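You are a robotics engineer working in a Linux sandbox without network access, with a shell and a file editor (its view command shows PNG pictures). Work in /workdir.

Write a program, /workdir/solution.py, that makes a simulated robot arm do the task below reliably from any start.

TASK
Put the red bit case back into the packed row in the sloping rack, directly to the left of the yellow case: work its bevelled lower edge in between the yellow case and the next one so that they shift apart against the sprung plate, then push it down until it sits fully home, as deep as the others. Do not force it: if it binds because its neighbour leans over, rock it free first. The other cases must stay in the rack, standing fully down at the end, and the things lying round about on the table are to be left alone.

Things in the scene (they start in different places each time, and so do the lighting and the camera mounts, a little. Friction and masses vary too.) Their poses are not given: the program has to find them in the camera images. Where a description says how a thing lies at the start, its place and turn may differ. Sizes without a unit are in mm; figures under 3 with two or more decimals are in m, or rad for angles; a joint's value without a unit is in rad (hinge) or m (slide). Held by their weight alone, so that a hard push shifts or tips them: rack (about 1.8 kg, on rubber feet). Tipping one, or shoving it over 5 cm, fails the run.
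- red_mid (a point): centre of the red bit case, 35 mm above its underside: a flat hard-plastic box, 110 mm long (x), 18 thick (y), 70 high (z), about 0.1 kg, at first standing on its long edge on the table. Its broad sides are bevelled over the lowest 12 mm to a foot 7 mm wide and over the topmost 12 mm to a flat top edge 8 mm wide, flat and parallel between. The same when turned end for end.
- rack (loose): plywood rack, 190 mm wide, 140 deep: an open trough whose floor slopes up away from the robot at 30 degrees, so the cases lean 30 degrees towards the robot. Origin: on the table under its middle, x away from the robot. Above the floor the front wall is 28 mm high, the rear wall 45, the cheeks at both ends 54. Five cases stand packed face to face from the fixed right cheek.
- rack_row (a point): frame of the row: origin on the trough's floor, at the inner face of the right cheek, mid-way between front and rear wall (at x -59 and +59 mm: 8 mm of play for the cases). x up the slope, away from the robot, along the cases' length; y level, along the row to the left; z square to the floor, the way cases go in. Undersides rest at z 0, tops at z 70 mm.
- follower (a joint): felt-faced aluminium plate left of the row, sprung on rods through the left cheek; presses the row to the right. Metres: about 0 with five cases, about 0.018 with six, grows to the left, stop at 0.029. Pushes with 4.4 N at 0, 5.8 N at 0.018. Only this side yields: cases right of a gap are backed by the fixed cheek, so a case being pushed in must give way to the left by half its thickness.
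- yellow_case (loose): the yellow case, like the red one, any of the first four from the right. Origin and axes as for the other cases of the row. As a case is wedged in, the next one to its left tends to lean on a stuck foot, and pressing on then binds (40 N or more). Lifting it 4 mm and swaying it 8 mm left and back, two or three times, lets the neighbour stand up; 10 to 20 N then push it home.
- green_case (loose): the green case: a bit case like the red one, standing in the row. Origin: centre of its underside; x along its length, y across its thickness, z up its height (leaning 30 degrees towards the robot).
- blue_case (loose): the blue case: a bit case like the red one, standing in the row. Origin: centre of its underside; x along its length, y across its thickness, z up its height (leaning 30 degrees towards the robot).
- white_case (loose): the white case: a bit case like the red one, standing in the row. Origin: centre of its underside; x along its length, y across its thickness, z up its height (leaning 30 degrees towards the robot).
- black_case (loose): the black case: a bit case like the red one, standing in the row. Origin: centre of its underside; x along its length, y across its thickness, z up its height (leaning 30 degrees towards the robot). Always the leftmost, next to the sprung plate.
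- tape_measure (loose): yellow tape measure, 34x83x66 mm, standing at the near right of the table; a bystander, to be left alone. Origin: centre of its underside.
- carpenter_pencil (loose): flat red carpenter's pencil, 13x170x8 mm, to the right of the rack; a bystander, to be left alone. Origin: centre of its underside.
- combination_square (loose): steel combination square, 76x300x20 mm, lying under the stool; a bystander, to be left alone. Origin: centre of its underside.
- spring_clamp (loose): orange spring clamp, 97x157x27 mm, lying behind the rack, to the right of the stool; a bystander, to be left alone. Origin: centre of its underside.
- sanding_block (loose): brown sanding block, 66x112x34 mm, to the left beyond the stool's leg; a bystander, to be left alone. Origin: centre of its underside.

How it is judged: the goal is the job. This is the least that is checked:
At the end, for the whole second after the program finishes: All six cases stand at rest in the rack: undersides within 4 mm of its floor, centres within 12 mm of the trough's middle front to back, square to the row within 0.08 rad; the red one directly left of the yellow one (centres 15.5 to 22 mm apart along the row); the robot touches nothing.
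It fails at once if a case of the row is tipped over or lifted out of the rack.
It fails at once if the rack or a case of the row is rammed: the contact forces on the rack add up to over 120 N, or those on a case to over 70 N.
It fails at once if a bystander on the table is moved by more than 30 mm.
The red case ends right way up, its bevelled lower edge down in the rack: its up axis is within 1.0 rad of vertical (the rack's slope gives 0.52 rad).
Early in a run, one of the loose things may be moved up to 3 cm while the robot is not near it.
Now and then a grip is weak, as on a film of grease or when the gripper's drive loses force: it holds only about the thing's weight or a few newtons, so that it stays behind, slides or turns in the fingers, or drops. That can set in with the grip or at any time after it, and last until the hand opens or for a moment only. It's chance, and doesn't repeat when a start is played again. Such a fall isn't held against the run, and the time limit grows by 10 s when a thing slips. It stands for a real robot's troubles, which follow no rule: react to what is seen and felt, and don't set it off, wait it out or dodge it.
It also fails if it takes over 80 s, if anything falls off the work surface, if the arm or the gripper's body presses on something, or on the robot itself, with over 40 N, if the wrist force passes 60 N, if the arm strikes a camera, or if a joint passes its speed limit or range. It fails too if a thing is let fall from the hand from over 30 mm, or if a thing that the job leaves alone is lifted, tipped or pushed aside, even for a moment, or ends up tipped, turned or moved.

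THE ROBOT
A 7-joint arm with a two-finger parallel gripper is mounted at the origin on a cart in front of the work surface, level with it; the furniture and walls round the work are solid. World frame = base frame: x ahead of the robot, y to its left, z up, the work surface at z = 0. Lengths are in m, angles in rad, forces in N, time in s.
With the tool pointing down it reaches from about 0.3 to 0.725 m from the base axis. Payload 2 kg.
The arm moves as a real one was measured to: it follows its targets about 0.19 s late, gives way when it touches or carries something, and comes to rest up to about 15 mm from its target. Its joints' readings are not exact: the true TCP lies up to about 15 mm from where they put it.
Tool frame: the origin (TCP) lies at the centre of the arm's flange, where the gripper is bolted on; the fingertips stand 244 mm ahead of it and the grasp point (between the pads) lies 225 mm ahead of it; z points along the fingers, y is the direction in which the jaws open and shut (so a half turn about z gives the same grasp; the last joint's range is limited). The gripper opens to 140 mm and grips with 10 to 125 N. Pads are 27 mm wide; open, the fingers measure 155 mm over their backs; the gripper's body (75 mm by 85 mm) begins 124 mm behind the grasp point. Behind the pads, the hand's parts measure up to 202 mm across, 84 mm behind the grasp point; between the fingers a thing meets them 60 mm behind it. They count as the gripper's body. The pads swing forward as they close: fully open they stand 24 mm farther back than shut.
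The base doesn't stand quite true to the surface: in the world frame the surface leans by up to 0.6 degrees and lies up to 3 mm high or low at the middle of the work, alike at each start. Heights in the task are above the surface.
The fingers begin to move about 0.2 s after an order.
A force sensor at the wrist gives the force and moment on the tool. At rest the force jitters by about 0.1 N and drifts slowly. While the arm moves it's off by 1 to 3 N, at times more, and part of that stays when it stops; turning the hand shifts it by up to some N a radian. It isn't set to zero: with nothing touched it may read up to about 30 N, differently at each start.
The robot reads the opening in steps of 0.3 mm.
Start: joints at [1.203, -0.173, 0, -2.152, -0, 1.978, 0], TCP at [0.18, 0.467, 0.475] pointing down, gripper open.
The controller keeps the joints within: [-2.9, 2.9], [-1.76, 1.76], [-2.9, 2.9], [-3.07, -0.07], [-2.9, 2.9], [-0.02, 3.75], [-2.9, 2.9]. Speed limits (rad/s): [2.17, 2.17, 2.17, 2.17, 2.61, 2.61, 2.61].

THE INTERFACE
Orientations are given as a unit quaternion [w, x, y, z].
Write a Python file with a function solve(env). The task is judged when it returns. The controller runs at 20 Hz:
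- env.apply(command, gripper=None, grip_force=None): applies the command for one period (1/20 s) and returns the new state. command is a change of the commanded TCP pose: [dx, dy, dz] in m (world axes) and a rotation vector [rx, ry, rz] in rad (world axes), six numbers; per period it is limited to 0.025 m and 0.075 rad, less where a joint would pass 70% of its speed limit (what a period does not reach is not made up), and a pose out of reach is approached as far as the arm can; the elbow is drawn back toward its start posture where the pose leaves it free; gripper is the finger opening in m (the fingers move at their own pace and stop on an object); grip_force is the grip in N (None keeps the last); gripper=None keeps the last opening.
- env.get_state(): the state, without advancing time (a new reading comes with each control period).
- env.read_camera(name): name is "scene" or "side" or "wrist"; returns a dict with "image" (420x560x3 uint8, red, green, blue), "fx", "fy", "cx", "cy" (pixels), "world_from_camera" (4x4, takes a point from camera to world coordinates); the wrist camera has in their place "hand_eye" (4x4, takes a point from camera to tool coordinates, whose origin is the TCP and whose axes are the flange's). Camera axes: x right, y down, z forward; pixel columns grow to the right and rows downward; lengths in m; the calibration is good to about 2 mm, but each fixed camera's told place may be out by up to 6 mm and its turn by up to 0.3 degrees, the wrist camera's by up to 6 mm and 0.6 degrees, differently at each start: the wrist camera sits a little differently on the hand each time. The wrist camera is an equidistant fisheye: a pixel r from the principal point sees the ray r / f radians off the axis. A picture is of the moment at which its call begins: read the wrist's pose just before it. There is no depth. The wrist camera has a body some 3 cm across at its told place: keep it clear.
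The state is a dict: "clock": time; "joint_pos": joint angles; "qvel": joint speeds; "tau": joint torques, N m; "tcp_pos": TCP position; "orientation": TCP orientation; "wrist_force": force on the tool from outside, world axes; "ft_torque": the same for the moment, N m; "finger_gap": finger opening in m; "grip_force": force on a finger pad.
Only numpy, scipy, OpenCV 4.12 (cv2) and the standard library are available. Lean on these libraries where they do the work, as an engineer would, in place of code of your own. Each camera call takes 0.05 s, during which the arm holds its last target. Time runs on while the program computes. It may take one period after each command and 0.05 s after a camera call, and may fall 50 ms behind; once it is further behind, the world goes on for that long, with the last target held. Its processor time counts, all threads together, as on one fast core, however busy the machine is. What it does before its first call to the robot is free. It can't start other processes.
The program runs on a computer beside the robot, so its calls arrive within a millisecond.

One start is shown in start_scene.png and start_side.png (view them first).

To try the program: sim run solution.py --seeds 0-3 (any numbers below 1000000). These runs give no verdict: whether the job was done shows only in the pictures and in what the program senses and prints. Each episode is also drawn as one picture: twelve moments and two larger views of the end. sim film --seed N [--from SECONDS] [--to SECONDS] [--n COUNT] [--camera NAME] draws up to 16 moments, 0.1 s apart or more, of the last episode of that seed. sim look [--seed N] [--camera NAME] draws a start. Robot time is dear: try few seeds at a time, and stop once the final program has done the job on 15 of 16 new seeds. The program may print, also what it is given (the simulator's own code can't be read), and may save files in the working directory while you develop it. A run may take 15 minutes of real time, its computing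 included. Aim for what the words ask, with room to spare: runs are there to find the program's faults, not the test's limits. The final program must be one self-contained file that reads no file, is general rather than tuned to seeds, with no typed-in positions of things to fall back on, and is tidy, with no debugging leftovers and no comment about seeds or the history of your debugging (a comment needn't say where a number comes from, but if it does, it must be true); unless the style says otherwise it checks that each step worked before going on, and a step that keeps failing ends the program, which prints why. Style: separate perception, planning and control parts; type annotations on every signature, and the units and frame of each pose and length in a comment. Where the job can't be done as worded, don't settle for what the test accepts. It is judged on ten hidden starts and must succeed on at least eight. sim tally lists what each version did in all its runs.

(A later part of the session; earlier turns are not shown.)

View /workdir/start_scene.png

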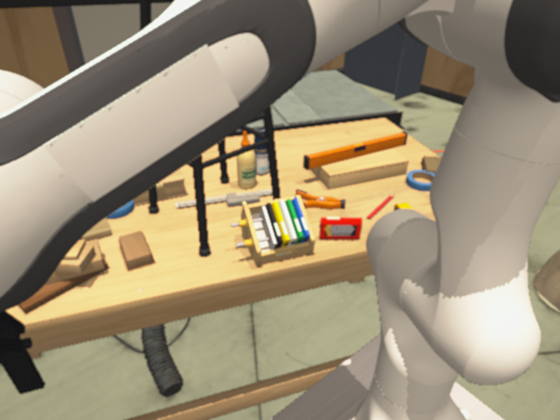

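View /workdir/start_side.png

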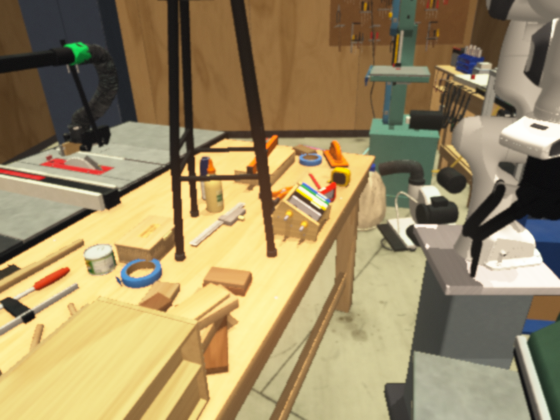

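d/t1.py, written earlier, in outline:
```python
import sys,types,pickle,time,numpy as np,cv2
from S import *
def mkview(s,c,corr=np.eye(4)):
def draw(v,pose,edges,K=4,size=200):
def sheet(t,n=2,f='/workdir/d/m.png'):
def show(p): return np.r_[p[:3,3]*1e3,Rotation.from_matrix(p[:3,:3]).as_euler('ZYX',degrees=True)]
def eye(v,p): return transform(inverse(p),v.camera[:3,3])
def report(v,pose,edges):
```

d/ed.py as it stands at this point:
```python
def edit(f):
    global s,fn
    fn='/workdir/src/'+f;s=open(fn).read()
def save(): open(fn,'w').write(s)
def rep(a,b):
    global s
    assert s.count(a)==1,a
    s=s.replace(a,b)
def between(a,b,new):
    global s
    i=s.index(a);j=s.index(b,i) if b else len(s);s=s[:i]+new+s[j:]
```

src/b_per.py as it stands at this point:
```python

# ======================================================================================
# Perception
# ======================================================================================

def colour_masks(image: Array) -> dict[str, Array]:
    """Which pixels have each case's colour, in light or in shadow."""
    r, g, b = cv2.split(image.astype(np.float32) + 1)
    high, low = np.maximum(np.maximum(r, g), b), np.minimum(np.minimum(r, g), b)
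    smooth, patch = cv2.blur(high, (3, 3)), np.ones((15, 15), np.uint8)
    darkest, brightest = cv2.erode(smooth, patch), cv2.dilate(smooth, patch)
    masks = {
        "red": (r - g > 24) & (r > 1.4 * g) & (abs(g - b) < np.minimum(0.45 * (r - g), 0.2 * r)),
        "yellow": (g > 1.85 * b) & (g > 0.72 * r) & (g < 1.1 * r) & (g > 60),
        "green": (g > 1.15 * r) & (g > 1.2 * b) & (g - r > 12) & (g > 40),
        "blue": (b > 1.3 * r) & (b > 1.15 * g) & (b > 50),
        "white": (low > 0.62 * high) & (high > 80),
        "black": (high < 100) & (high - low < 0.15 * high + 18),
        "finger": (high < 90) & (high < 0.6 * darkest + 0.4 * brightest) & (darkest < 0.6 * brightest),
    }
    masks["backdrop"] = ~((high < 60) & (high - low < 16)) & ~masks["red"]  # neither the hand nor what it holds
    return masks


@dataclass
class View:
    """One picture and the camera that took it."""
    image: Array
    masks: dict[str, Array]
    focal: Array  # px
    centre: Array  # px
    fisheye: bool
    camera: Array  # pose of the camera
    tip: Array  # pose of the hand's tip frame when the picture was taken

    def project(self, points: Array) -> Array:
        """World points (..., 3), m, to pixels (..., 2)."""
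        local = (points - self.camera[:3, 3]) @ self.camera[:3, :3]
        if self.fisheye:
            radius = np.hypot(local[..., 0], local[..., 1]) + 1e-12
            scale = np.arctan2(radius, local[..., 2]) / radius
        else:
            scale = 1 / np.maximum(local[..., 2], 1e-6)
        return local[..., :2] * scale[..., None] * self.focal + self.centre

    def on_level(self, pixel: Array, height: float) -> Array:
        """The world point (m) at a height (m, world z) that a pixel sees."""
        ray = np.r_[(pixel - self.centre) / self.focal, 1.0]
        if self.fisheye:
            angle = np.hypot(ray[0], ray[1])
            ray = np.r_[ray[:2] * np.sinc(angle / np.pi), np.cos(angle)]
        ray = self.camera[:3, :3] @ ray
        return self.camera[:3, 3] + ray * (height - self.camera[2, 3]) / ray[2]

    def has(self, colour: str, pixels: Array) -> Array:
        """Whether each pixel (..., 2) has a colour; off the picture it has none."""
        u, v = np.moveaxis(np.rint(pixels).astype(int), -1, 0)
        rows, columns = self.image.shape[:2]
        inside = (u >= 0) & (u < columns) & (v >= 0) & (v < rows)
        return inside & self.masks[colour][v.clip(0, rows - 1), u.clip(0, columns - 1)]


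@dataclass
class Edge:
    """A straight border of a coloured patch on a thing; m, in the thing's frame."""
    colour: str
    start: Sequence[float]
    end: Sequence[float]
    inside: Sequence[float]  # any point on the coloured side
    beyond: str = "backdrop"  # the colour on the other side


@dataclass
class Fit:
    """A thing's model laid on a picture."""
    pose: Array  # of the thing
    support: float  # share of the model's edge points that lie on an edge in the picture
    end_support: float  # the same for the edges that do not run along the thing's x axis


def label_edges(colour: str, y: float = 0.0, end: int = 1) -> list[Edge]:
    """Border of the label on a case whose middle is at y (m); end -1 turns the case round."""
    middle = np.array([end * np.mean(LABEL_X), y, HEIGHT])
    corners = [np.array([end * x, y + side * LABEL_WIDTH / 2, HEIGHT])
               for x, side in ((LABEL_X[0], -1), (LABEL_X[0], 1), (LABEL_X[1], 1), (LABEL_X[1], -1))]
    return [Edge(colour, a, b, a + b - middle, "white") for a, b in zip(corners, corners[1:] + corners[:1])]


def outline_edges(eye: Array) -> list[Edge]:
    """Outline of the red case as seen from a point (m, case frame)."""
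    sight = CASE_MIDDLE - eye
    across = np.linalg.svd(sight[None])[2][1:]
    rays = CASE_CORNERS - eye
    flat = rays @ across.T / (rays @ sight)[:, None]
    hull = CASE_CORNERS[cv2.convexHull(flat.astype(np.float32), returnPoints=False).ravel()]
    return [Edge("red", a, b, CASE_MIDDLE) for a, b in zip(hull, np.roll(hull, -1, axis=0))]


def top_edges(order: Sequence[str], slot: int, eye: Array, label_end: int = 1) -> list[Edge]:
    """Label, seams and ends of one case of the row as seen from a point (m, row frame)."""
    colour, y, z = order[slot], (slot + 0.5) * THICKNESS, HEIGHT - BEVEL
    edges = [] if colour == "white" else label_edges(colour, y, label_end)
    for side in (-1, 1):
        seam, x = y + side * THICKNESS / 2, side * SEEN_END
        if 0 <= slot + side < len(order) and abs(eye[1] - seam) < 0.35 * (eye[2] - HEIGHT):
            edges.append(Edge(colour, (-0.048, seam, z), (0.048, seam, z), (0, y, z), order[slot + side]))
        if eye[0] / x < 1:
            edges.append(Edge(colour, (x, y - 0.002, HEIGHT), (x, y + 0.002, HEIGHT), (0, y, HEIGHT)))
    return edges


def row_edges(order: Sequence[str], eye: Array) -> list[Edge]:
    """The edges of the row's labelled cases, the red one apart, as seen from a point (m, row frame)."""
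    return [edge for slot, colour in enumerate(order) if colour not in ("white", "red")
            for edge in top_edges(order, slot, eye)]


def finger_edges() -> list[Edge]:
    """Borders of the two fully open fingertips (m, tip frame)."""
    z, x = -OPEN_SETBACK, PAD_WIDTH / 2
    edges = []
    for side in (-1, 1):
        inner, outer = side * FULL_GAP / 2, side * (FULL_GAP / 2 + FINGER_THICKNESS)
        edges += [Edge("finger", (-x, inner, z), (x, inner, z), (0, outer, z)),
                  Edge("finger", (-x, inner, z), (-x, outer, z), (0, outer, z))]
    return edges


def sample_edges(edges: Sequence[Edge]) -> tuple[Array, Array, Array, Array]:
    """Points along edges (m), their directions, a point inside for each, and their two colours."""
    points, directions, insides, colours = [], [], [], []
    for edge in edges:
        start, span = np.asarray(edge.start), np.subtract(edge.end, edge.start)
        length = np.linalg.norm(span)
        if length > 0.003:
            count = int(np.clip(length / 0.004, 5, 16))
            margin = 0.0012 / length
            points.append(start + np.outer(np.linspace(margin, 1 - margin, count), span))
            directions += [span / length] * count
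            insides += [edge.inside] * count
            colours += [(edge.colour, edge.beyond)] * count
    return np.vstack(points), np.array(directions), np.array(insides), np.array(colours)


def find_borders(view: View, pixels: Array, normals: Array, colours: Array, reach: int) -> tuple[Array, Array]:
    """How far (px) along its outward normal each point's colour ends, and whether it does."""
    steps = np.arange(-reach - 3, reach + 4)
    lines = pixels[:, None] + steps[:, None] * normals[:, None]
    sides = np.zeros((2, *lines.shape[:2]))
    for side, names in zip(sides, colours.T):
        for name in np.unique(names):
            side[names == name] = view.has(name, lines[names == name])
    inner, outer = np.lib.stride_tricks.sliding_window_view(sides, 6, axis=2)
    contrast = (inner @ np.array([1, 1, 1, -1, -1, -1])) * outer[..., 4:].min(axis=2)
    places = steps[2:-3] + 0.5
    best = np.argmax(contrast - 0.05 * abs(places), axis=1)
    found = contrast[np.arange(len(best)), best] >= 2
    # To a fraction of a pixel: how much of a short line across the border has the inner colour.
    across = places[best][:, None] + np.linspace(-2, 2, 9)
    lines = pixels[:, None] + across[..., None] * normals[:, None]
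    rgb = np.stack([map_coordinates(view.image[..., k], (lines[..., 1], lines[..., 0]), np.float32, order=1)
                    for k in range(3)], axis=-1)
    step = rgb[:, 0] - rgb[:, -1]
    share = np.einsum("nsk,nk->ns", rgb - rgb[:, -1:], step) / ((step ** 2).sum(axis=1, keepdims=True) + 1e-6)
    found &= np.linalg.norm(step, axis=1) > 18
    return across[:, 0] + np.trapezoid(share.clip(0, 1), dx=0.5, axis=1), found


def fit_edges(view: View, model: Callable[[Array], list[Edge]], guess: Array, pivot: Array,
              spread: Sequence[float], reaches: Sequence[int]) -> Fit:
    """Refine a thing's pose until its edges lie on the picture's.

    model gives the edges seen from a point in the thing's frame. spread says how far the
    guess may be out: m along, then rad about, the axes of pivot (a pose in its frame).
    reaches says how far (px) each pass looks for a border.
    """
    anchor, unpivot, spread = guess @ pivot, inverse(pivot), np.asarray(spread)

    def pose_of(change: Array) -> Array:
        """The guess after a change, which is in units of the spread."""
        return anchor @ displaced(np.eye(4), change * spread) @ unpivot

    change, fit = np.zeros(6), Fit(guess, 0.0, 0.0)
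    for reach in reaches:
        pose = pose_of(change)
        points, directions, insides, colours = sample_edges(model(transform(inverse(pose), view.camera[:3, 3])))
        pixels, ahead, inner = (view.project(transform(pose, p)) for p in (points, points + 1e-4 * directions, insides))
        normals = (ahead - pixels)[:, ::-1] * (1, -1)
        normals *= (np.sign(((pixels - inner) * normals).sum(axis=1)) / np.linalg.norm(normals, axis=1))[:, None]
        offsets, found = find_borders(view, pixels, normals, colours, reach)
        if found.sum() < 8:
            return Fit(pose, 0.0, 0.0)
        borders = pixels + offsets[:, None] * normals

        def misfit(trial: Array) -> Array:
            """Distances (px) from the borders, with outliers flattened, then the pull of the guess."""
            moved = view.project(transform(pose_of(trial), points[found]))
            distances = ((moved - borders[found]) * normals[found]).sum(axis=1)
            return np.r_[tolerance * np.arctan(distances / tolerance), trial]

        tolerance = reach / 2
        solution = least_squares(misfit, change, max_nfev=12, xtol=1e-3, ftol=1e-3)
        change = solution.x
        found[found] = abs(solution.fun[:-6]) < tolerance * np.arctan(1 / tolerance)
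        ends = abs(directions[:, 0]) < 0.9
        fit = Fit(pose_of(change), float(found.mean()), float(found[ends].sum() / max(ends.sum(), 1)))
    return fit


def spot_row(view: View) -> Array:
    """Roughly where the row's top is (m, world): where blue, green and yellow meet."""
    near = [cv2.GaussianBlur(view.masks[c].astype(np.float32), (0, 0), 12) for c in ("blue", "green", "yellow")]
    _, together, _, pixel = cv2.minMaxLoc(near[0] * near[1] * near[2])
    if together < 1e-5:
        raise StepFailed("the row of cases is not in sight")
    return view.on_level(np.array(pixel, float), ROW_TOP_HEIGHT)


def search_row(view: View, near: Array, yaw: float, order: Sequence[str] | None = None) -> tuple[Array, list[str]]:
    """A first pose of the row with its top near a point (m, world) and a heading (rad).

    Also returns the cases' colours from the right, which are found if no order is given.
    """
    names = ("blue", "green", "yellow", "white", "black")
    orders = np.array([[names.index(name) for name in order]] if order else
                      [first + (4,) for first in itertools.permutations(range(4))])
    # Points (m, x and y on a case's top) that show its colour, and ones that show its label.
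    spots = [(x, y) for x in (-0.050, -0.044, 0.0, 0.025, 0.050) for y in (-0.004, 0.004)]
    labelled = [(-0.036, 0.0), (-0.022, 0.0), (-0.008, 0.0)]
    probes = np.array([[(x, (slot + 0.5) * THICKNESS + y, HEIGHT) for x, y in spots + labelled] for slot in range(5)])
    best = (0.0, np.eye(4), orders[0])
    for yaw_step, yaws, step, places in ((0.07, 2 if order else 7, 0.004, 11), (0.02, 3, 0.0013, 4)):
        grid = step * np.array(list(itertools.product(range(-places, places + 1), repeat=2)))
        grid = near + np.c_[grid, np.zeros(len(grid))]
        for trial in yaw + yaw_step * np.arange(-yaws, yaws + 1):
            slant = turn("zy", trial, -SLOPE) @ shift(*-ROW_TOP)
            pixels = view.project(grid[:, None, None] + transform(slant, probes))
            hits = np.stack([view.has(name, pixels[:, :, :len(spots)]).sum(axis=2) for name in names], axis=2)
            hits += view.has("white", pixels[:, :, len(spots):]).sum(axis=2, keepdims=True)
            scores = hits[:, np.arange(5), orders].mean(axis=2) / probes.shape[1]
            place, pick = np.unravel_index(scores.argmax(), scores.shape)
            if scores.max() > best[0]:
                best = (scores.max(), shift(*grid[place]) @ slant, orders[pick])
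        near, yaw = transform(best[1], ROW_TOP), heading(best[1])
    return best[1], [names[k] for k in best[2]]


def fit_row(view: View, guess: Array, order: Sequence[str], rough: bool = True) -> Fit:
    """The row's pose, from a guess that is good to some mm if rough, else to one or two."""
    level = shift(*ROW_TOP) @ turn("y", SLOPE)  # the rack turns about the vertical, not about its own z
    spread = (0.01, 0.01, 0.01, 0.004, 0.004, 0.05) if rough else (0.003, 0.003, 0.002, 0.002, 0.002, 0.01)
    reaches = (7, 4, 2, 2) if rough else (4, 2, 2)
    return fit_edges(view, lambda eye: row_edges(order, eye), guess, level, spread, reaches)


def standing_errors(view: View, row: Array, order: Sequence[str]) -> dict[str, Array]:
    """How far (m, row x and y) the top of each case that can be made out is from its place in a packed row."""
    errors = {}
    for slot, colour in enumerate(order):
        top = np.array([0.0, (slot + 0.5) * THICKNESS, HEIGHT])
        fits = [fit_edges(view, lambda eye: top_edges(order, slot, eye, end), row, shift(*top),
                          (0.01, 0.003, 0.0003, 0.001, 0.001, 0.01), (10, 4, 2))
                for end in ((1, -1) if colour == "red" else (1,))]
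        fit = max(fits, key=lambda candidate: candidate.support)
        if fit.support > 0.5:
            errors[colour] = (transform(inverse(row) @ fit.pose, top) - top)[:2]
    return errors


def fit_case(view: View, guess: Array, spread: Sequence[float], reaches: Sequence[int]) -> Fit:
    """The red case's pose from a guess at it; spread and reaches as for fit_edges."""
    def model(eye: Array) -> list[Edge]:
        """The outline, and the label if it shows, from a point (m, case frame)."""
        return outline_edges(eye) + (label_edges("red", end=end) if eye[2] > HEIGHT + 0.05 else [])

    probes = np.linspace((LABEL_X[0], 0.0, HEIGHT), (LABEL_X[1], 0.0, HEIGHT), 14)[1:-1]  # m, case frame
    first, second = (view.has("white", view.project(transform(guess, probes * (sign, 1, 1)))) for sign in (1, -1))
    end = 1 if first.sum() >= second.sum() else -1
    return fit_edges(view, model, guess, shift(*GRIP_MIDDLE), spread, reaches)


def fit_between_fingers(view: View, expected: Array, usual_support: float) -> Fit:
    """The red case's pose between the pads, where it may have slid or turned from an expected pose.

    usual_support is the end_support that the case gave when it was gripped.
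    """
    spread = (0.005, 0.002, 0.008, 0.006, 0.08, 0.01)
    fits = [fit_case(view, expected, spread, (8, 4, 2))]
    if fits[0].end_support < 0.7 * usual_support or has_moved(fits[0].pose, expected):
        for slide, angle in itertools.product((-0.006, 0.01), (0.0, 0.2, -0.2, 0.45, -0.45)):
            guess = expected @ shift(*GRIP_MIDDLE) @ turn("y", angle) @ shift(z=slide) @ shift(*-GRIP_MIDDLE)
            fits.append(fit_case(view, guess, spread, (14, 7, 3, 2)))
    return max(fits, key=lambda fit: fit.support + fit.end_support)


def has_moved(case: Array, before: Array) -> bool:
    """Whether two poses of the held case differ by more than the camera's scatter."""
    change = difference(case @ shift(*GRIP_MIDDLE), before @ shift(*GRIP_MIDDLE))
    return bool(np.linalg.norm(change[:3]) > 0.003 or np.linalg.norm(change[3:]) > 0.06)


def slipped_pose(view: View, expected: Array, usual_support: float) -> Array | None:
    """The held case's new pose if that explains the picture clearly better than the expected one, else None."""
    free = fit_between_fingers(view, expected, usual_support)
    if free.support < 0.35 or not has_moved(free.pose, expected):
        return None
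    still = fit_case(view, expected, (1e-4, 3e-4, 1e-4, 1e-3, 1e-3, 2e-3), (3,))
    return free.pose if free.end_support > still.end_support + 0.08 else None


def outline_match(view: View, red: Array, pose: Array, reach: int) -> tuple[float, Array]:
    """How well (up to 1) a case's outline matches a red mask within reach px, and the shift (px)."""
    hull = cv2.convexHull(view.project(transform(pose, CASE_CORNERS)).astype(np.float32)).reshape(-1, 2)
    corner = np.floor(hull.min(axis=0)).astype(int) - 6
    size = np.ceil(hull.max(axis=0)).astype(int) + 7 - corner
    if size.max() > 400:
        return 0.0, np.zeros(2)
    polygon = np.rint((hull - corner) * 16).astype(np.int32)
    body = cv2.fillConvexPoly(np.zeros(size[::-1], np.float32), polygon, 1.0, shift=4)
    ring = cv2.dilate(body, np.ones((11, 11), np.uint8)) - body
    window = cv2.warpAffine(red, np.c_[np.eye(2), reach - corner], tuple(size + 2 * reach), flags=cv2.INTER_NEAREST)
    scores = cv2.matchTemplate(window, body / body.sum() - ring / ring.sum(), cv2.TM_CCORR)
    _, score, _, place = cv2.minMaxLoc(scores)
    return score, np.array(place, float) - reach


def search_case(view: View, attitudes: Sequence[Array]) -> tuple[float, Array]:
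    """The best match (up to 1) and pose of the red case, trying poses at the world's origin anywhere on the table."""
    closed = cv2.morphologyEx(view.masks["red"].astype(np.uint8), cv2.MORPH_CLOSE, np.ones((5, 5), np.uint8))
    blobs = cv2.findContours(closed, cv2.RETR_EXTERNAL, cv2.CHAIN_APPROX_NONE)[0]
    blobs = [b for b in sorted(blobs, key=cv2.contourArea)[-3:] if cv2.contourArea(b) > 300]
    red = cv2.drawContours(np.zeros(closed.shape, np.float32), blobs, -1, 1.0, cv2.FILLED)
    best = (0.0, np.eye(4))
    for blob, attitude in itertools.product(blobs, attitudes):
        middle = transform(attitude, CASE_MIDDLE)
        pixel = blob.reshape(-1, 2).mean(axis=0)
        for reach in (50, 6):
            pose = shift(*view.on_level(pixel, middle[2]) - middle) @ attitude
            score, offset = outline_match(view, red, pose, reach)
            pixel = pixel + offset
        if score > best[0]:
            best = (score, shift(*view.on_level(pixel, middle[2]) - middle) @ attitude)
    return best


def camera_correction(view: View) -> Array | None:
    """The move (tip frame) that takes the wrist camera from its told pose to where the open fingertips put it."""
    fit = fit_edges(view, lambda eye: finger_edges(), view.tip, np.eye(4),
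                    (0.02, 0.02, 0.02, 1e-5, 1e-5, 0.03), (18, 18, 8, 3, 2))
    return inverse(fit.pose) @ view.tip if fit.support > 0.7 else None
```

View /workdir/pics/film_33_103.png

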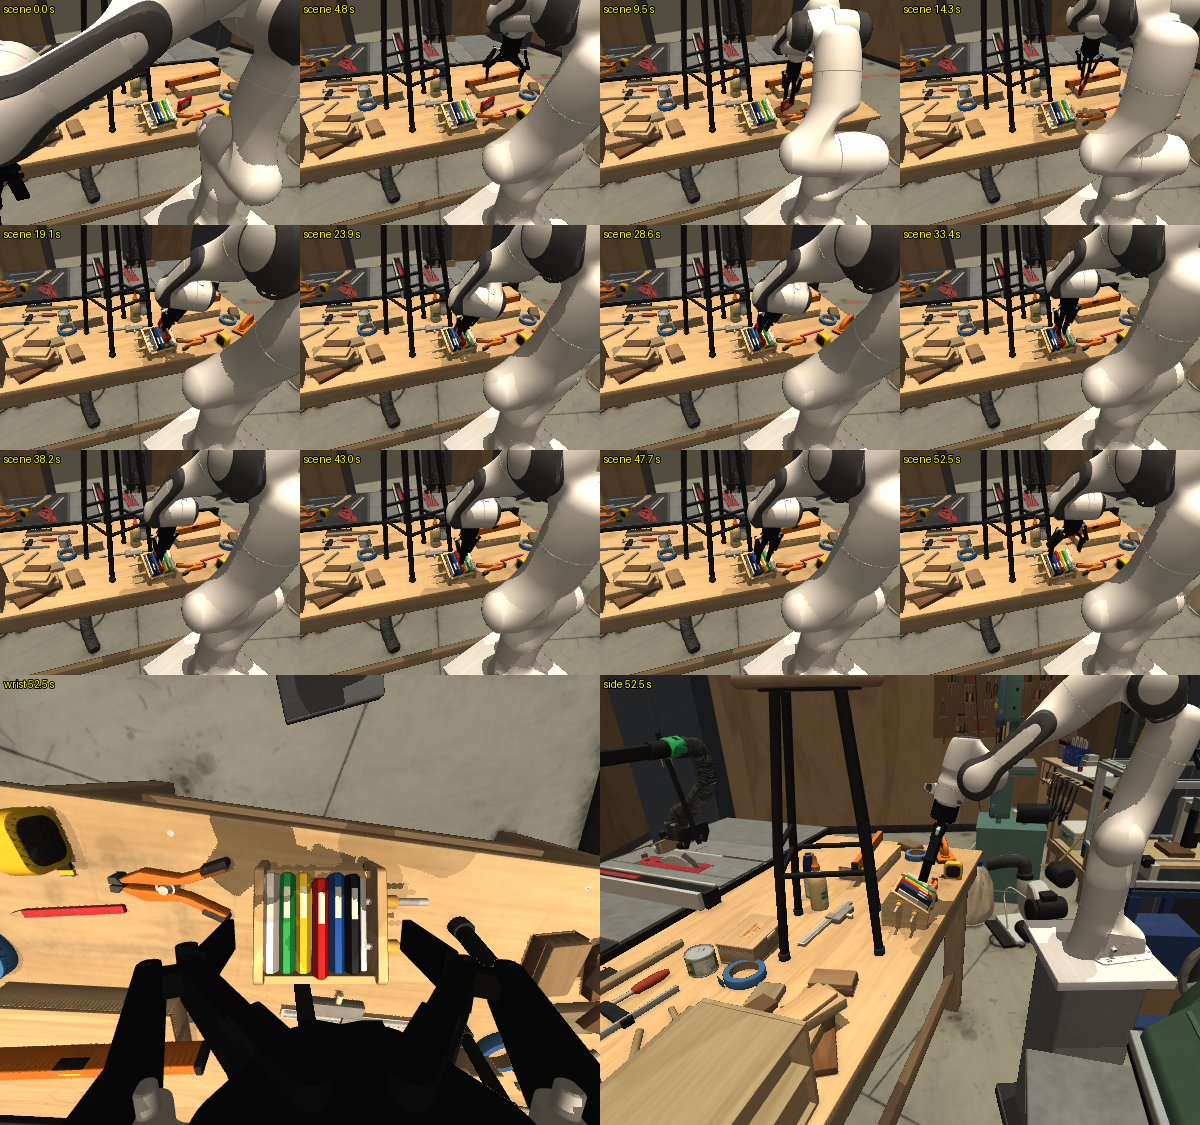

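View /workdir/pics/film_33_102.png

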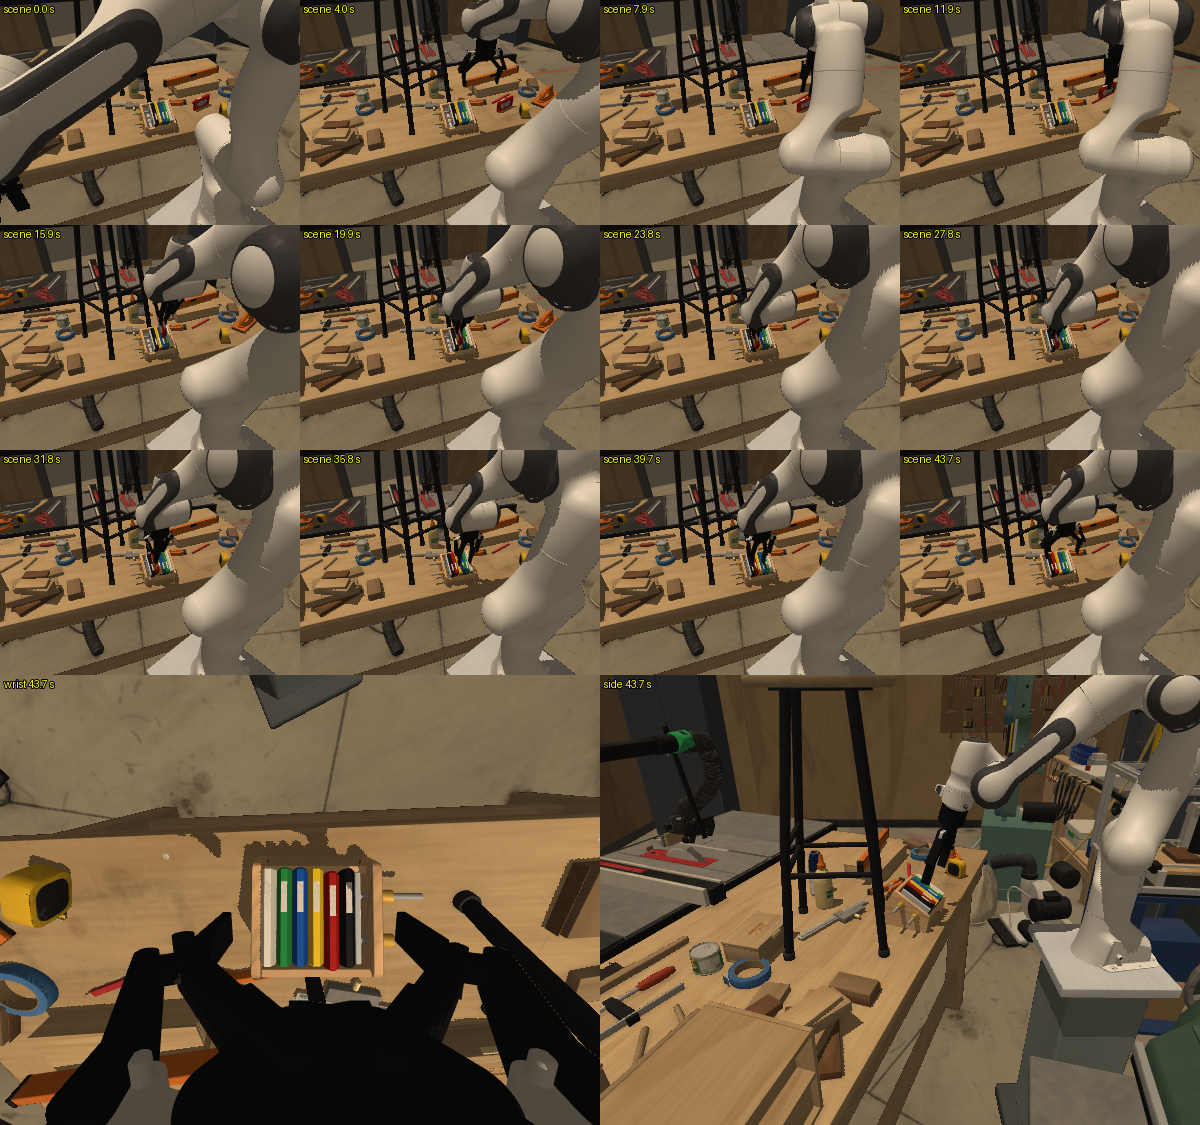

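```bash
cd /workdir; sim run solution.py --seeds 104-107; sim tally | tail -3
```

```text
seed 104: ran (54.2 s, 0.05 s of it while the program computed)
  peaks (forces smoothed over 0.04 s; joint_speed as a share of its limit): {'wrist_N': 25.43, 'joint_speed': 0.38}
  printed:
      3.4 s  row from the right: yellow, white, green, blue, black
     21.5 s  rocking at 11 mm, where it binds
     28.1 s  rocking at 11 mm, where it binds
     36.4 s  rocking at 38 mm, where it binds
     40.6 s  wedged in
     46.1 s  pushed home, 70.2 mm deep
     51.5 s  the tops feel level within 0.6 mm
     52.9 s  done; row from the right: yellow, red, white, green, blue, black
seed 105: ran (50.28 s, 0.12 s of it while the program computed)
  peaks (forces smoothed over 0.04 s; joint_speed as a share of its limit): {'wrist_N': 22.39, 'joint_speed': 0.31}
  printed:
      3.0 s  row from the right: green, blue, yellow, white, black
     21.2 s  rocking at 40 mm, where it binds
     25.4 s  wedged in
     30.2 s  it binds at 55 mm: rocking it again
     41.7 s  pushed home, 70.6 mm deep
     47.6 s  the tops feel level within 0.3 mm
     48.9 s  done; row from the right: green, blue, yellow, red, white, black
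seed 106: ran (53.05 s)
  peaks (forces smoothed over 0.04 s; joint_speed as a share of its limit): {'wrist_N': 22.46, 'joint_speed': 0.39}
  printed:
      3.2 s  row from the right: green, blue, yellow, white, black
     24.5 s  rocking at 38 mm, where it binds
     28.8 s  wedged in
     33.5 s  it binds at 55 mm: rocking it again
     43.8 s  pushed home, 70.7 mm deep
     50.4 s  the tops feel level within 0.3 mm
     51.7 s  done; row from the right: green, blue, yellow, red, white, black
seed 107: ran (42.05 s, 0.05 s of it while the program computed)
  peaks (forces smoothed over 0.04 s; joint_speed as a share of its limit): {'wrist_N': 21.98, 'joint_speed': 0.4}
  printed:
      3.0 s  row from the right: white, yellow, green, blue, black
     23.6 s  rocking at 39 mm, where it binds
     28.0 s  wedged in
     33.8 s  pushed home, 71.5 mm deep
     39.4 s  the tops feel level within 0.2 mm
     40.7 s  done; row from the right: white, yellow, red, green, blue, black
seed 104 drawn, picture: /workdir/pics/film_37_104.png
seed 105 drawn, picture: /workdir/pics/film_37_105.png
seed 106 drawn, picture: /workdir/pics/film_37_106.png
seed 107 drawn, picture: /workdir/pics/film_37_107.png
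4 run
version 22, f_i.py: 1 runs, on seeds 18; peak wrist force 23 N, highest fall 0 mm, largest shift of a thing to be left alone 0 mm
version 23, f_j.py: 1 runs, on seeds 21; peak wrist force 21 N, highest fall 0 mm, largest shift of a thing to be left alone 0 mm
version 24, solution.py as it stands: 8 runs, on seeds 100-107; peak wrist force 25 N, highest fall 1 mm, largest shift of a thing to be left alone 0 mm
```

```bash
cd /workdir; sim run solution.py --seeds 108-111
```

View /workdir/pics/film_37_104.png

```text
seed 108: ran (40.65 s, 0.05 s of it while the program computed)
  peaks (forces smoothed over 0.04 s; joint_speed as a share of its limit): {'wrist_N': 23.51, 'joint_speed': 0.42}
  printed:
      3.3 s  row from the right: blue, yellow, green, white, black
     22.2 s  rocking at 38 mm, where it binds
     26.4 s  wedged in
     32.1 s  pushed home, 70.5 mm deep
     38.0 s  the tops feel level within 0.3 mm
     39.3 s  done; row from the right: blue, yellow, red, green, white, black
seed 109: ran (50.0 s)
  peaks (forces smoothed over 0.04 s; joint_speed as a share of its limit): {'wrist_N': 23.71, 'joint_speed': 0.44}
  printed:
      3.0 s  row from the right: green, yellow, blue, white, black
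     23.3 s  rocking at 39 mm, where it binds
     27.4 s  wedged in
     32.0 s  it binds at 54 mm: rocking it again
     42.4 s  pushed home, 69.9 mm deep
     47.3 s  the tops feel level within 0.3 mm
     48.6 s  done; row from the right: green, yellow, red, blue, white, black
seed 110: ran (42.55 s)
  peaks (forces smoothed over 0.04 s; joint_speed as a share of its limit): {'wrist_N': 21.78, 'joint_speed': 0.32}
  printed:
      3.0 s  row from the right: white, blue, green, yellow, black
     23.1 s  rocking at 40 mm, where it binds
     27.1 s  wedged in
     33.1 s  pushed home, 71.0 mm deep
     39.9 s  the tops feel level within 0.2 mm
     41.2 s  done; row from the right: white, blue, green, yellow, red, black
seed 111: ran (17.21 s, 0.06 s of it while the program computed)
  peaks (forces smoothed over 0.04 s; joint_speed as a share of its limit): {'wrist_N': 3.91, 'joint_speed': 0.32}
  printed:
      3.2 s  row from the right: white, yellow, blue, green, black
    Stopped: the row cannot be made out past the held case.
seed 108 drawn, picture: /workdir/pics/film_41_108.png
seed 109 drawn, picture: /workdir/pics/film_41_109.png
seed 110 drawn, picture: /workdir/pics/film_41_110.png
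seed 111 drawn, picture: /workdir/pics/film_41_111.png
4 run
```

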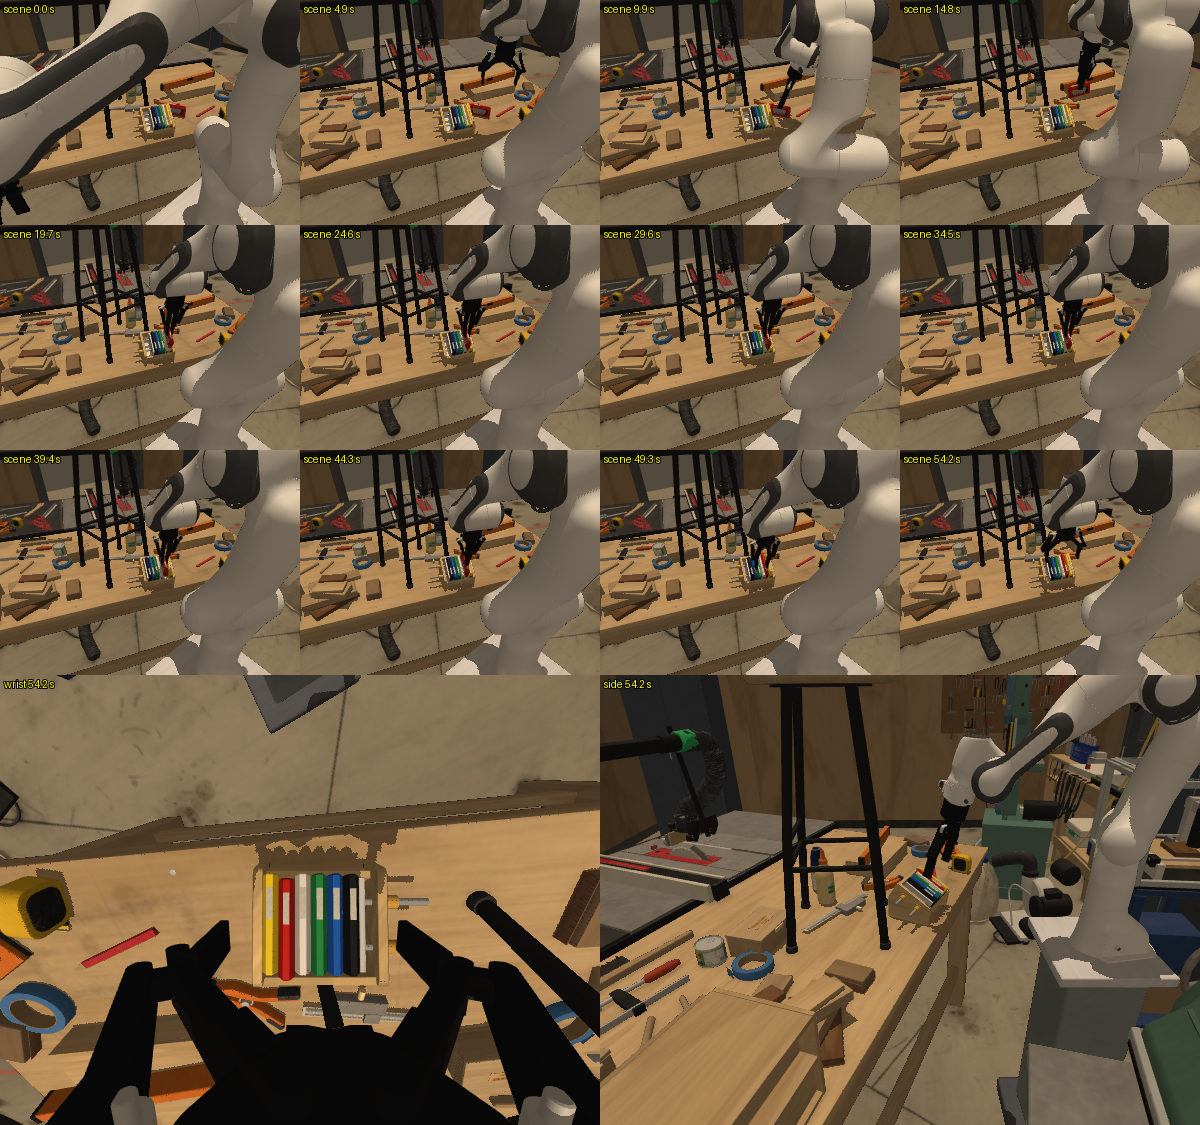

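```bash
cd /workdir; sim run dev.py --seeds 111
```

View /workdir/pics/film_41_111.png

```text
seed 111: ran (39.43 s, 0.13 s of it while the program computed)
  peaks (forces smoothed over 0.04 s; joint_speed as a share of its limit): {'wrist_N': 22.44, 'joint_speed': 0.32}
  printed:
          [3.3] row [ 494.5 -273.7   48.3  -17.3  -30.    -0. ] 0.73/0.68 [-1.3  1.9  1.6  0.4 -0.  -0. ]
      3.3 s  row from the right: white, yellow, blue, green, black
          [5.0] case 0.91 [ 356.5 -376.3    5.5   78.6    0.2    0. ] 0.82/0.92
          [5.0] lean 0.26
          [7.4] case 0.93 [ 352.8 -374.6    4.2 -101.4   -0.1   -0.1] 1.00/1.00
          [8.2] case [ 353.2 -374.     3.7 -101.4   -0.1   -0.1] 1.00/1.00
          [10.3] close 0.0139 67 [ 354.9 -373.6    3.2 -101.3   -0.3    0. ] 0.71/0.76 [   0.5    0.1   48.1   -0.1   15.1 -180. ]
          [14.9] row [ 492.9 -272.5   48.1  -17.2  -30.    -0. ] 0.16/0.25 [ 495.8 -272.6   48.3  -14.5  -30.     0. ]
          [15.9] aim [ 493.2 -271.7   48.3  -17.1  -30.    -0. ] 0.17/0.25 [ 2.2 35.2 81.1 -0.1  0.2 -0. ]
          [16.9] aim [ 493.1 -271.6   48.3  -17.3  -30.    -0. ] 0.18/0.28 [ 3.8 36.3 75.7  0.1 -0.   0.1]
          [20.6] press False depth 39.0 force [ 0.14 -1.43 24.22]
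     20.9 s  rocking at 39 mm, where it binds
          [25.0] press True depth 40.5 force [0.3  0.98 8.25]
     25.2 s  wedged in
          [30.8] push depth 70.3 force [-2.56 -0.56 20.98] [ 1.  45.9 -0.3 -0.1  0.3  0.1]
     30.9 s  pushed home, 70.3 mm deep
          [32.9] feel 69.7 [-1.79 -1.06 13.38]
          [34.6] feel 69.7 [-2.66  0.56 14.09]
          [36.4] feel 69.9 [-1.58  0.23 14.03]
     36.6 s  the tops feel level within 0.2 mm
          [38.0] final [ 493.2 -270.5   47.   -17.3  -29.9   -0. ] 0.89/0.97
          [38.0] white [-2.6  0. ] yellow [-0.3  0. ] red [2.  0.1] blue [ 0.2 -0. ] green [-0.1  0.1] black [ 0.4 -0. ]
     38.0 s  done; row from the right: white, yellow, red, blue, green, black
    REC d/r_085326.pkl
seed 111 drawn, picture: /workdir/pics/film_42_111.png
1 run
```

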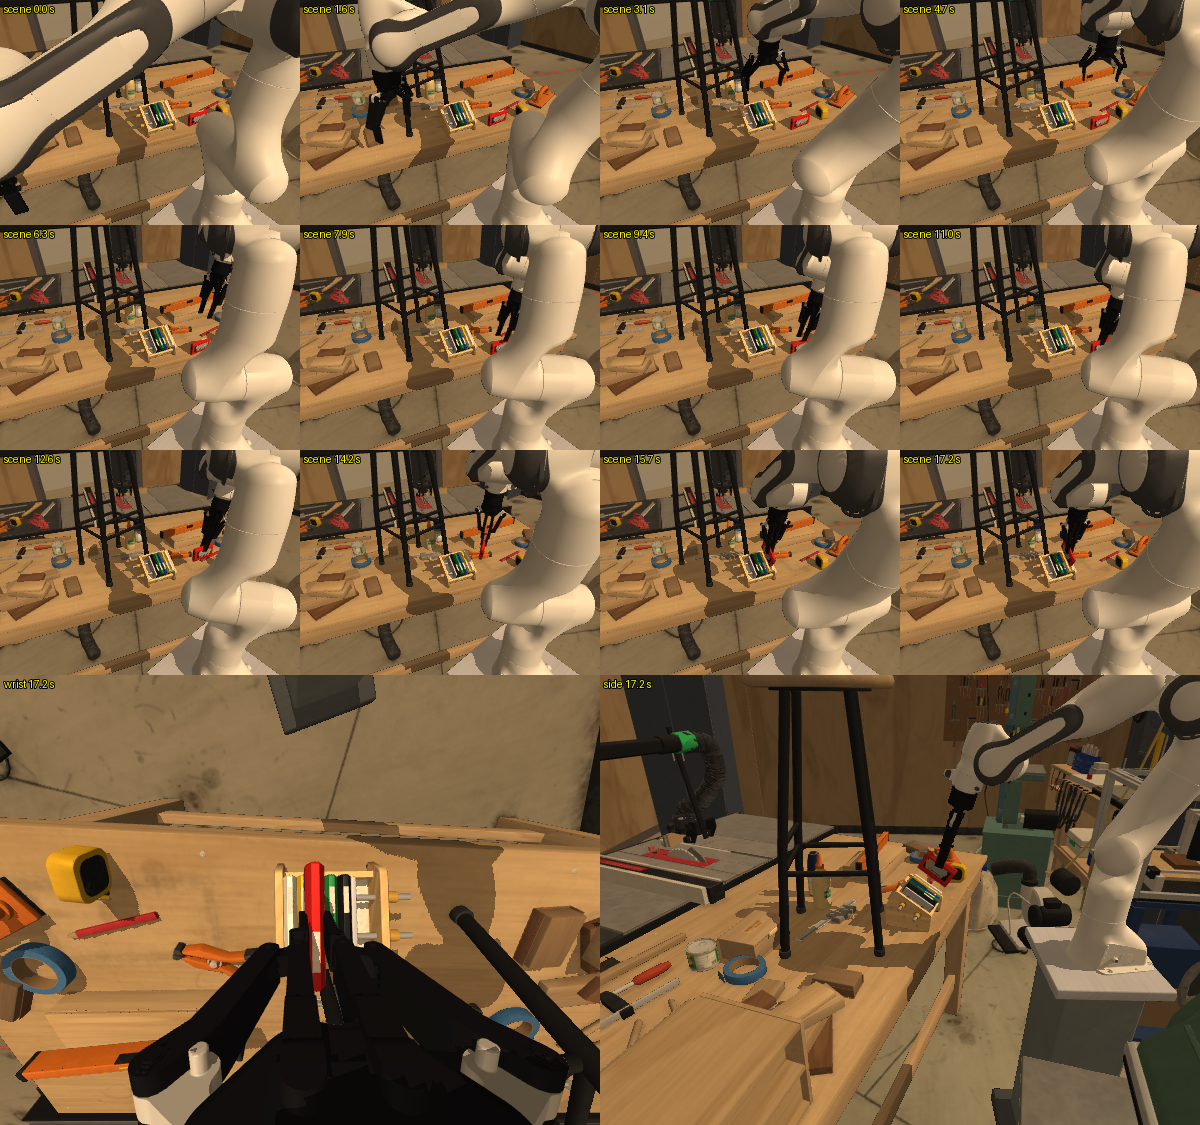

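```bash
cd /workdir/d; cat > t12.py <<'E'
from t1 import *
l,V=load('r_085326.pkl')
W=[v for v in V if v.fisheye]
v=W[1]
near=spot_row(v);g,o=search_row(v,near,float(np.arctan2(near[1],near[0])));f=fit_row(v,g,o);row=f.pose
T=[]
for v in [W[1]]+[v for v in W if 14.7<v.t<15 or 16.7<v.t<17.1][::2]:
    a=fit_row(v,row,o);print('%.1f'%v.t,show(a.pose@shift(*ROW_TOP)),'%.2f'%a.support)
    for s,c in enumerate(o): print('  ',c,report(v,a.pose,top_edges(o,s,eye(v,a.pose))))
    T.append(draw(v,a.pose,row_edges(o,eye(v,a.pose)),K=5,size=130))
    T.append(draw(v,a.pose,row_edges(o,eye(v,a.pose))[:0]+[Edge('red',(-.055,0,.07),(-.055,.09,.07),(0,0,0)),Edge('red',(.055,0,.07),(.055,.09,.07),(0,0,0))],K=5,size=130))
sheet(T[0::2]+T[1::2],len(T)//2)
E
python3 t12.py
```

View /workdir/d/m.png

```text
3.3 [ 474.23 -220.2   109.81  -17.36  -30.01   -0.03] 0.73
   white -0.10(5)  0.24(16) -0.28(5)
   yellow -0.16(5) -0.30(8)  0.27(5) -0.01(8) -0.22(16) -0.50(5)  0.06(15) -0.43(5)
   blue -0.32(5) -0.16(1)  0.10(5) -0.13(8) -0.00(15) -0.17(5)   -    1.33(5)
   green -0.27(5) -0.33(8)  0.08(5) -0.18(8)   -    0.00(5) -0.19(16) -1.14(5)
   black   -   -0.28(6)   -   -0.22(8)  0.19(16)  0.02(1)  1.32(5)
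14.9 [ 472.77 -219.16  108.74  -17.19  -30.     -0.03] 0.16
   white  4.31(5)  0.11(10)   -  
   yellow  0.35(4)   -     -    0.03(7) -0.02(10)  0.49(5)   -     -  
   blue   -     -     -     -     -     -     -     -  
   green  0.17(5)   -    0.22(1) -0.16(3)   -   -0.02(5)   -     -  
   black   -     -     -     -     -     -     -
```

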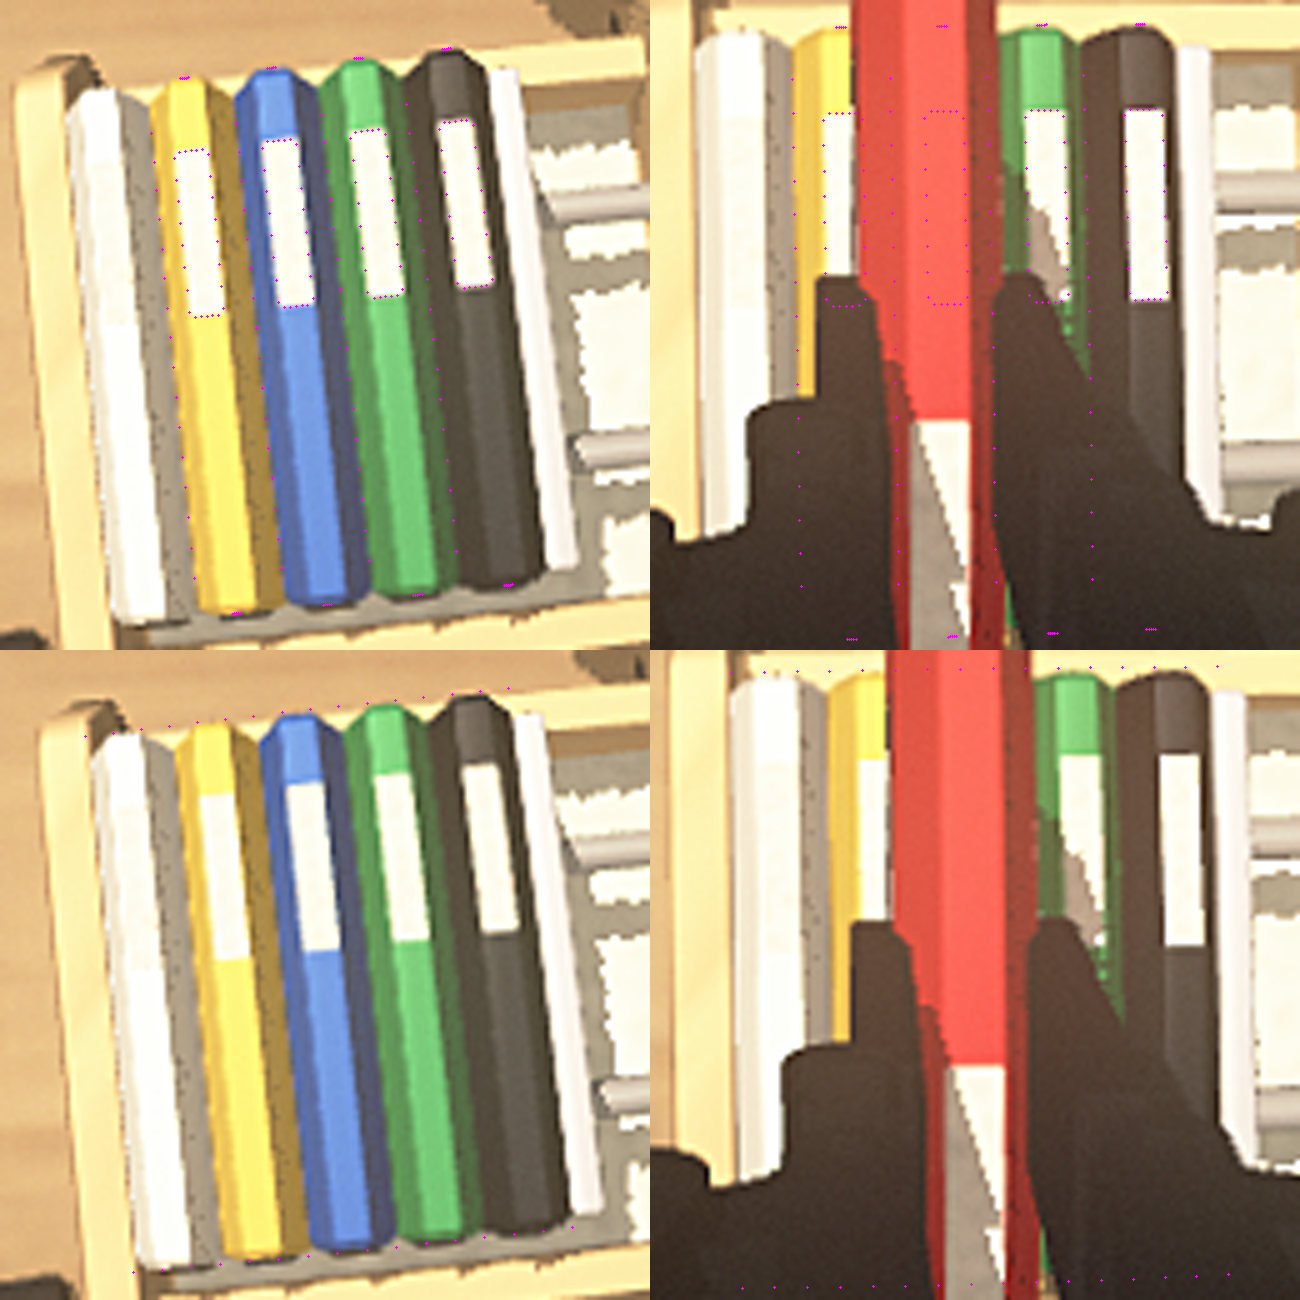

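```bash
cd /workdir/d; cat > t13.py <<'E'
from t1 import *
import glob
for f in sorted(glob.glob('r_*.pkl')):
    l,V=load(f)
    W=[v for v in V if v.fisheye]
    v=W[1]
    near=spot_row(v);g,o=search_row(v,near,float(np.arctan2(near[1],near[0])));F=fit_row(v,g,o);row=F.pose
    out=[]
    for v in W:
        p=(inverse(row)@v.tip)[:3,3]
        if abs(p[0])<0.02 and 0<p[1]<0.09 and 0.115<p[2]<0.165 and v.s['finger_gap']<0.02 and v.s['finger_gap']>0.01:
            a=fit_row(v,row,o);out.append((a.support,(inverse(row)@a.pose@shift(*ROW_TOP))[1,3]*1e3-45))
    print(f,''.join(c[0] if c!='black' else 'k' for c in o),'%.2f'%F.support,' '.join('%.2f(%.1f)'%x for x in out[:5]))
E
python3 t13.py > before.txt
python3 - <<'E'
from t1 import *
l,V=load('r_085326.pkl');v=[v for v in V if 14.7<v.t<15][0]
W=[v for v in V if v.fisheye];w=W[1];near=spot_row(w);g,o=search_row(w,near,float(np.arctan2(near[1],near[0])));row=fit_row(v,fit_row(w,g,o).pose,o).pose
for y in np.arange(0.054,0.092,0.002):
    u=np.rint(v.project(transform(row,np.array([-0.03,y,0.07])))).astype(int);print('%.3f'%y,v.image[u[1],u[0]],[k for k in v.masks if v.masks[k][u[1],u[0]]])
from ed import *
edit('b_per.py')
rep('''"black": (high < 100) & (high - low < 0.15 * high + 18),''','''"black": (high < np.clip(0.7 * darkest + 0.3 * brightest, 100, 140)) & (high - low < 0.2 * high + 18),''')
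save()
E
python3 t13.py > after.txt; paste -d'\n' before.txt after.txt
```

```text
0.054 [157  79  60] ['red']
0.056 [109 139  79] ['green', 'backdrop']
0.058 [109 149  83] ['green', 'backdrop']
0.060 [252 245 208] ['white', 'backdrop']
0.062 [254 252 240] ['white', 'backdrop']
0.064 [254 252 240] ['white', 'backdrop']
0.066 [255 255 237] ['white', 'backdrop']
0.068 [92 94 53] ['backdrop']
0.070 [106  99  66] ['white', 'backdrop']
0.072 [106  82  64] ['backdrop']
0.074 [105  81  63] ['backdrop']
0.076 [102  78  61] ['backdrop']
0.078 [255 251 219] ['white', 'backdrop']
0.080 [254 253 241] ['white', 'backdrop']
0.082 [254 253 241] ['white', 'backdrop']
0.084 [255 255 255] ['white', 'backdrop']
0.086 [86 65 43] ['finger', 'backdrop']
0.088 [251 239 221] ['white', 'backdrop']
0.090 [254 252 246] ['white', 'backdrop']
r_001624.pkl gbwyk 0.96 0.45(1.8) 0.50(2.3) 0.50(2.4) 0.51(2.5) 0.49(2.6)
r_001624.pkl gbwyk 0.96 0.45(1.8) 0.50(2.3) 0.50(2.4) 0.51(2.5) 0.49(2.6)
r_006747.pkl wygbk 0.98 0.41(0.4) 0.45(0.8) 0.45(0.8) 0.47(1.0) 0.41(1.0)
r_006747.pkl wygbk 0.98 0.41(0.4) 0.45(0.8) 0.45(0.8) 0.47(1.0) 0.41(1.0)
r_027163.pkl wygbk 0.98 0.49(4.5) 0.49(5.3) 0.49(5.3) 0.50(5.6) 0.50(5.7)
r_027163.pkl wygbk 0.99 0.49(4.5) 0.49(5.3) 0.49(5.3) 0.50(5.6) 0.50(5.7)
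r_030990.pkl bwgyk 0.96 0.52(1.2) 0.47(1.5) 0.47(2.3) 0.47(2.2) 0.49(2.3)
r_030990.pkl bwgyk 0.96 0.52(1.2) 0.47(1.5) 0.47(2.3) 0.47(2.2) 0.49(2.3)
r_034300.pkl gywbk 0.99 0.59(1.2) 0.62(1.7) 0.61(1.7) 0.61(2.0) 0.62(2.0)
r_034300.pkl gywbk 0.99 0.59(1.2) 0.62(1.7) 0.61(1.7) 0.61(2.0) 0.62(2.0)
r_038642.pkl ygbwk 0.97 0.41(1.0) 0.39(1.1) 0.45(1.7) 0.45(1.8) 0.46(1.9)
r_038642.pkl ygbwk 0.95 0.41(1.0) 0.39(1.1) 0.45(1.7) 0.45(1.8) 0.46(1.9)
r_047589.pkl bwgyk 0.96 0.44(1.8) 0.42(2.1) 0.47(2.9) 0.46(3.0) 0.48(3.2)
r_047589.pkl bwgyk 0.96 0.44(1.8) 0.42(2.1) 0.47(2.9) 0.46(3.0) 0.48(3.2)
r_057656.pkl ybgwk 0.97 0.39(0.9) 0.36(1.2) 0.38(2.0) 0.38(2.0) 0.38(2.3)
r_057656.pkl ybgwk 0.97 0.40(0.9) 0.36(1.2) 0.39(2.0) 0.39(2.0) 0.39(2.3)
r_065939.pkl ybgwk 0.98 0.39(0.8) 0.38(1.1) 0.43(2.0) 0.44(2.0) 0.45(2.2)
r_065939.pkl ybgwk 0.97 0.39(0.8) 0.38(1.1) 0.44(2.0) 0.44(2.0) 0.45(2.2)
r_072168.pkl gwybk 0.93 0.38(1.9) 0.45(2.4) 0.44(2.4) 0.47(2.6) 0.45(2.6)
r_072168.pkl gwybk 0.93 0.38(1.9) 0.45(2.4) 0.44(2.3) 0.47(2.6) 0.45(2.6)
r_073364.pkl bgwyk 0.97 0.48(1.8) 0.42(2.0) 0.44(2.6) 0.45(2.7) 0.46(2.6)
r_073364.pkl bgwyk 0.97 0.48(1.8) 0.42(2.0) 0.44(2.6) 0.45(2.7) 0.46(2.6)
r_073695.pkl bgwyk 0.97 
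r_073695.pkl bgwyk 0.97 
r_077724.pkl bwgyk 0.98 0.42(2.8) 0.42(2.8) 0.43(3.4) 0.44(3.4) 0.46(3.5)
r_077724.pkl bwgyk 0.96 0.42(2.8) 0.42(2.8) 0.43(3.4) 0.44(3.4) 0.46(3.5)
r_083087.pkl bygwk 0.97 0.44(4.1) 0.45(4.0) 0.48(4.9) 0.49(4.9) 0.49(5.1)
r_083087.pkl bygwk 0.97 0.44(4.1) 0.45(4.0) 0.48(4.9) 0.49(4.9) 0.49(5.1)
r_085326.pkl wybgk 0.73 0.16(0.6) 0.15(0.5) 0.16(1.4) 0.17(1.5) 0.18(1.5)
r_085326.pkl wybgk 0.75 0.23(0.5) 0.23(0.5) 0.25(1.3) 0.26(1.4) 0.28(1.5)
r_088915.pkl wbgyk 0.98 0.48(2.1) 0.48(1.9) 0.49(2.5) 0.50(2.4) 0.50(2.5)
r_088915.pkl wbgyk 0.98 0.48(2.1) 0.48(1.9) 0.49(2.5) 0.50(2.4) 0.50(2.5)
r_109778.pkl bygwk 1.00 0.44(0.6) 0.38(1.2) 0.42(1.5) 0.43(1.5) 0.44(1.8)
r_109778.pkl bygwk 1.00 0.44(0.6) 0.38(1.2) 0.42(1.5) 0.43(1.5) 0.44(1.8)
r_156291.pkl gywbk 0.91 0.54(1.6) 0.55(1.5) 0.58(2.3) 0.60(2.3) 0.57(2.4)
r_156291.pkl gywbk 0.90 0.53(1.6) 0.55(1.5) 0.58(2.3) 0.60(2.3) 0.57(2.4)
r_163218.pkl wgbyk 0.95 0.47(1.8) 0.48(2.7) 0.47(2.7) 0.51(2.9) 0.51(3.0)
r_163218.pkl wgbyk 0.95 0.47(1.8) 0.48(2.7) 0.47(2.7) 0.51(2.9) 0.51(3.0)
```

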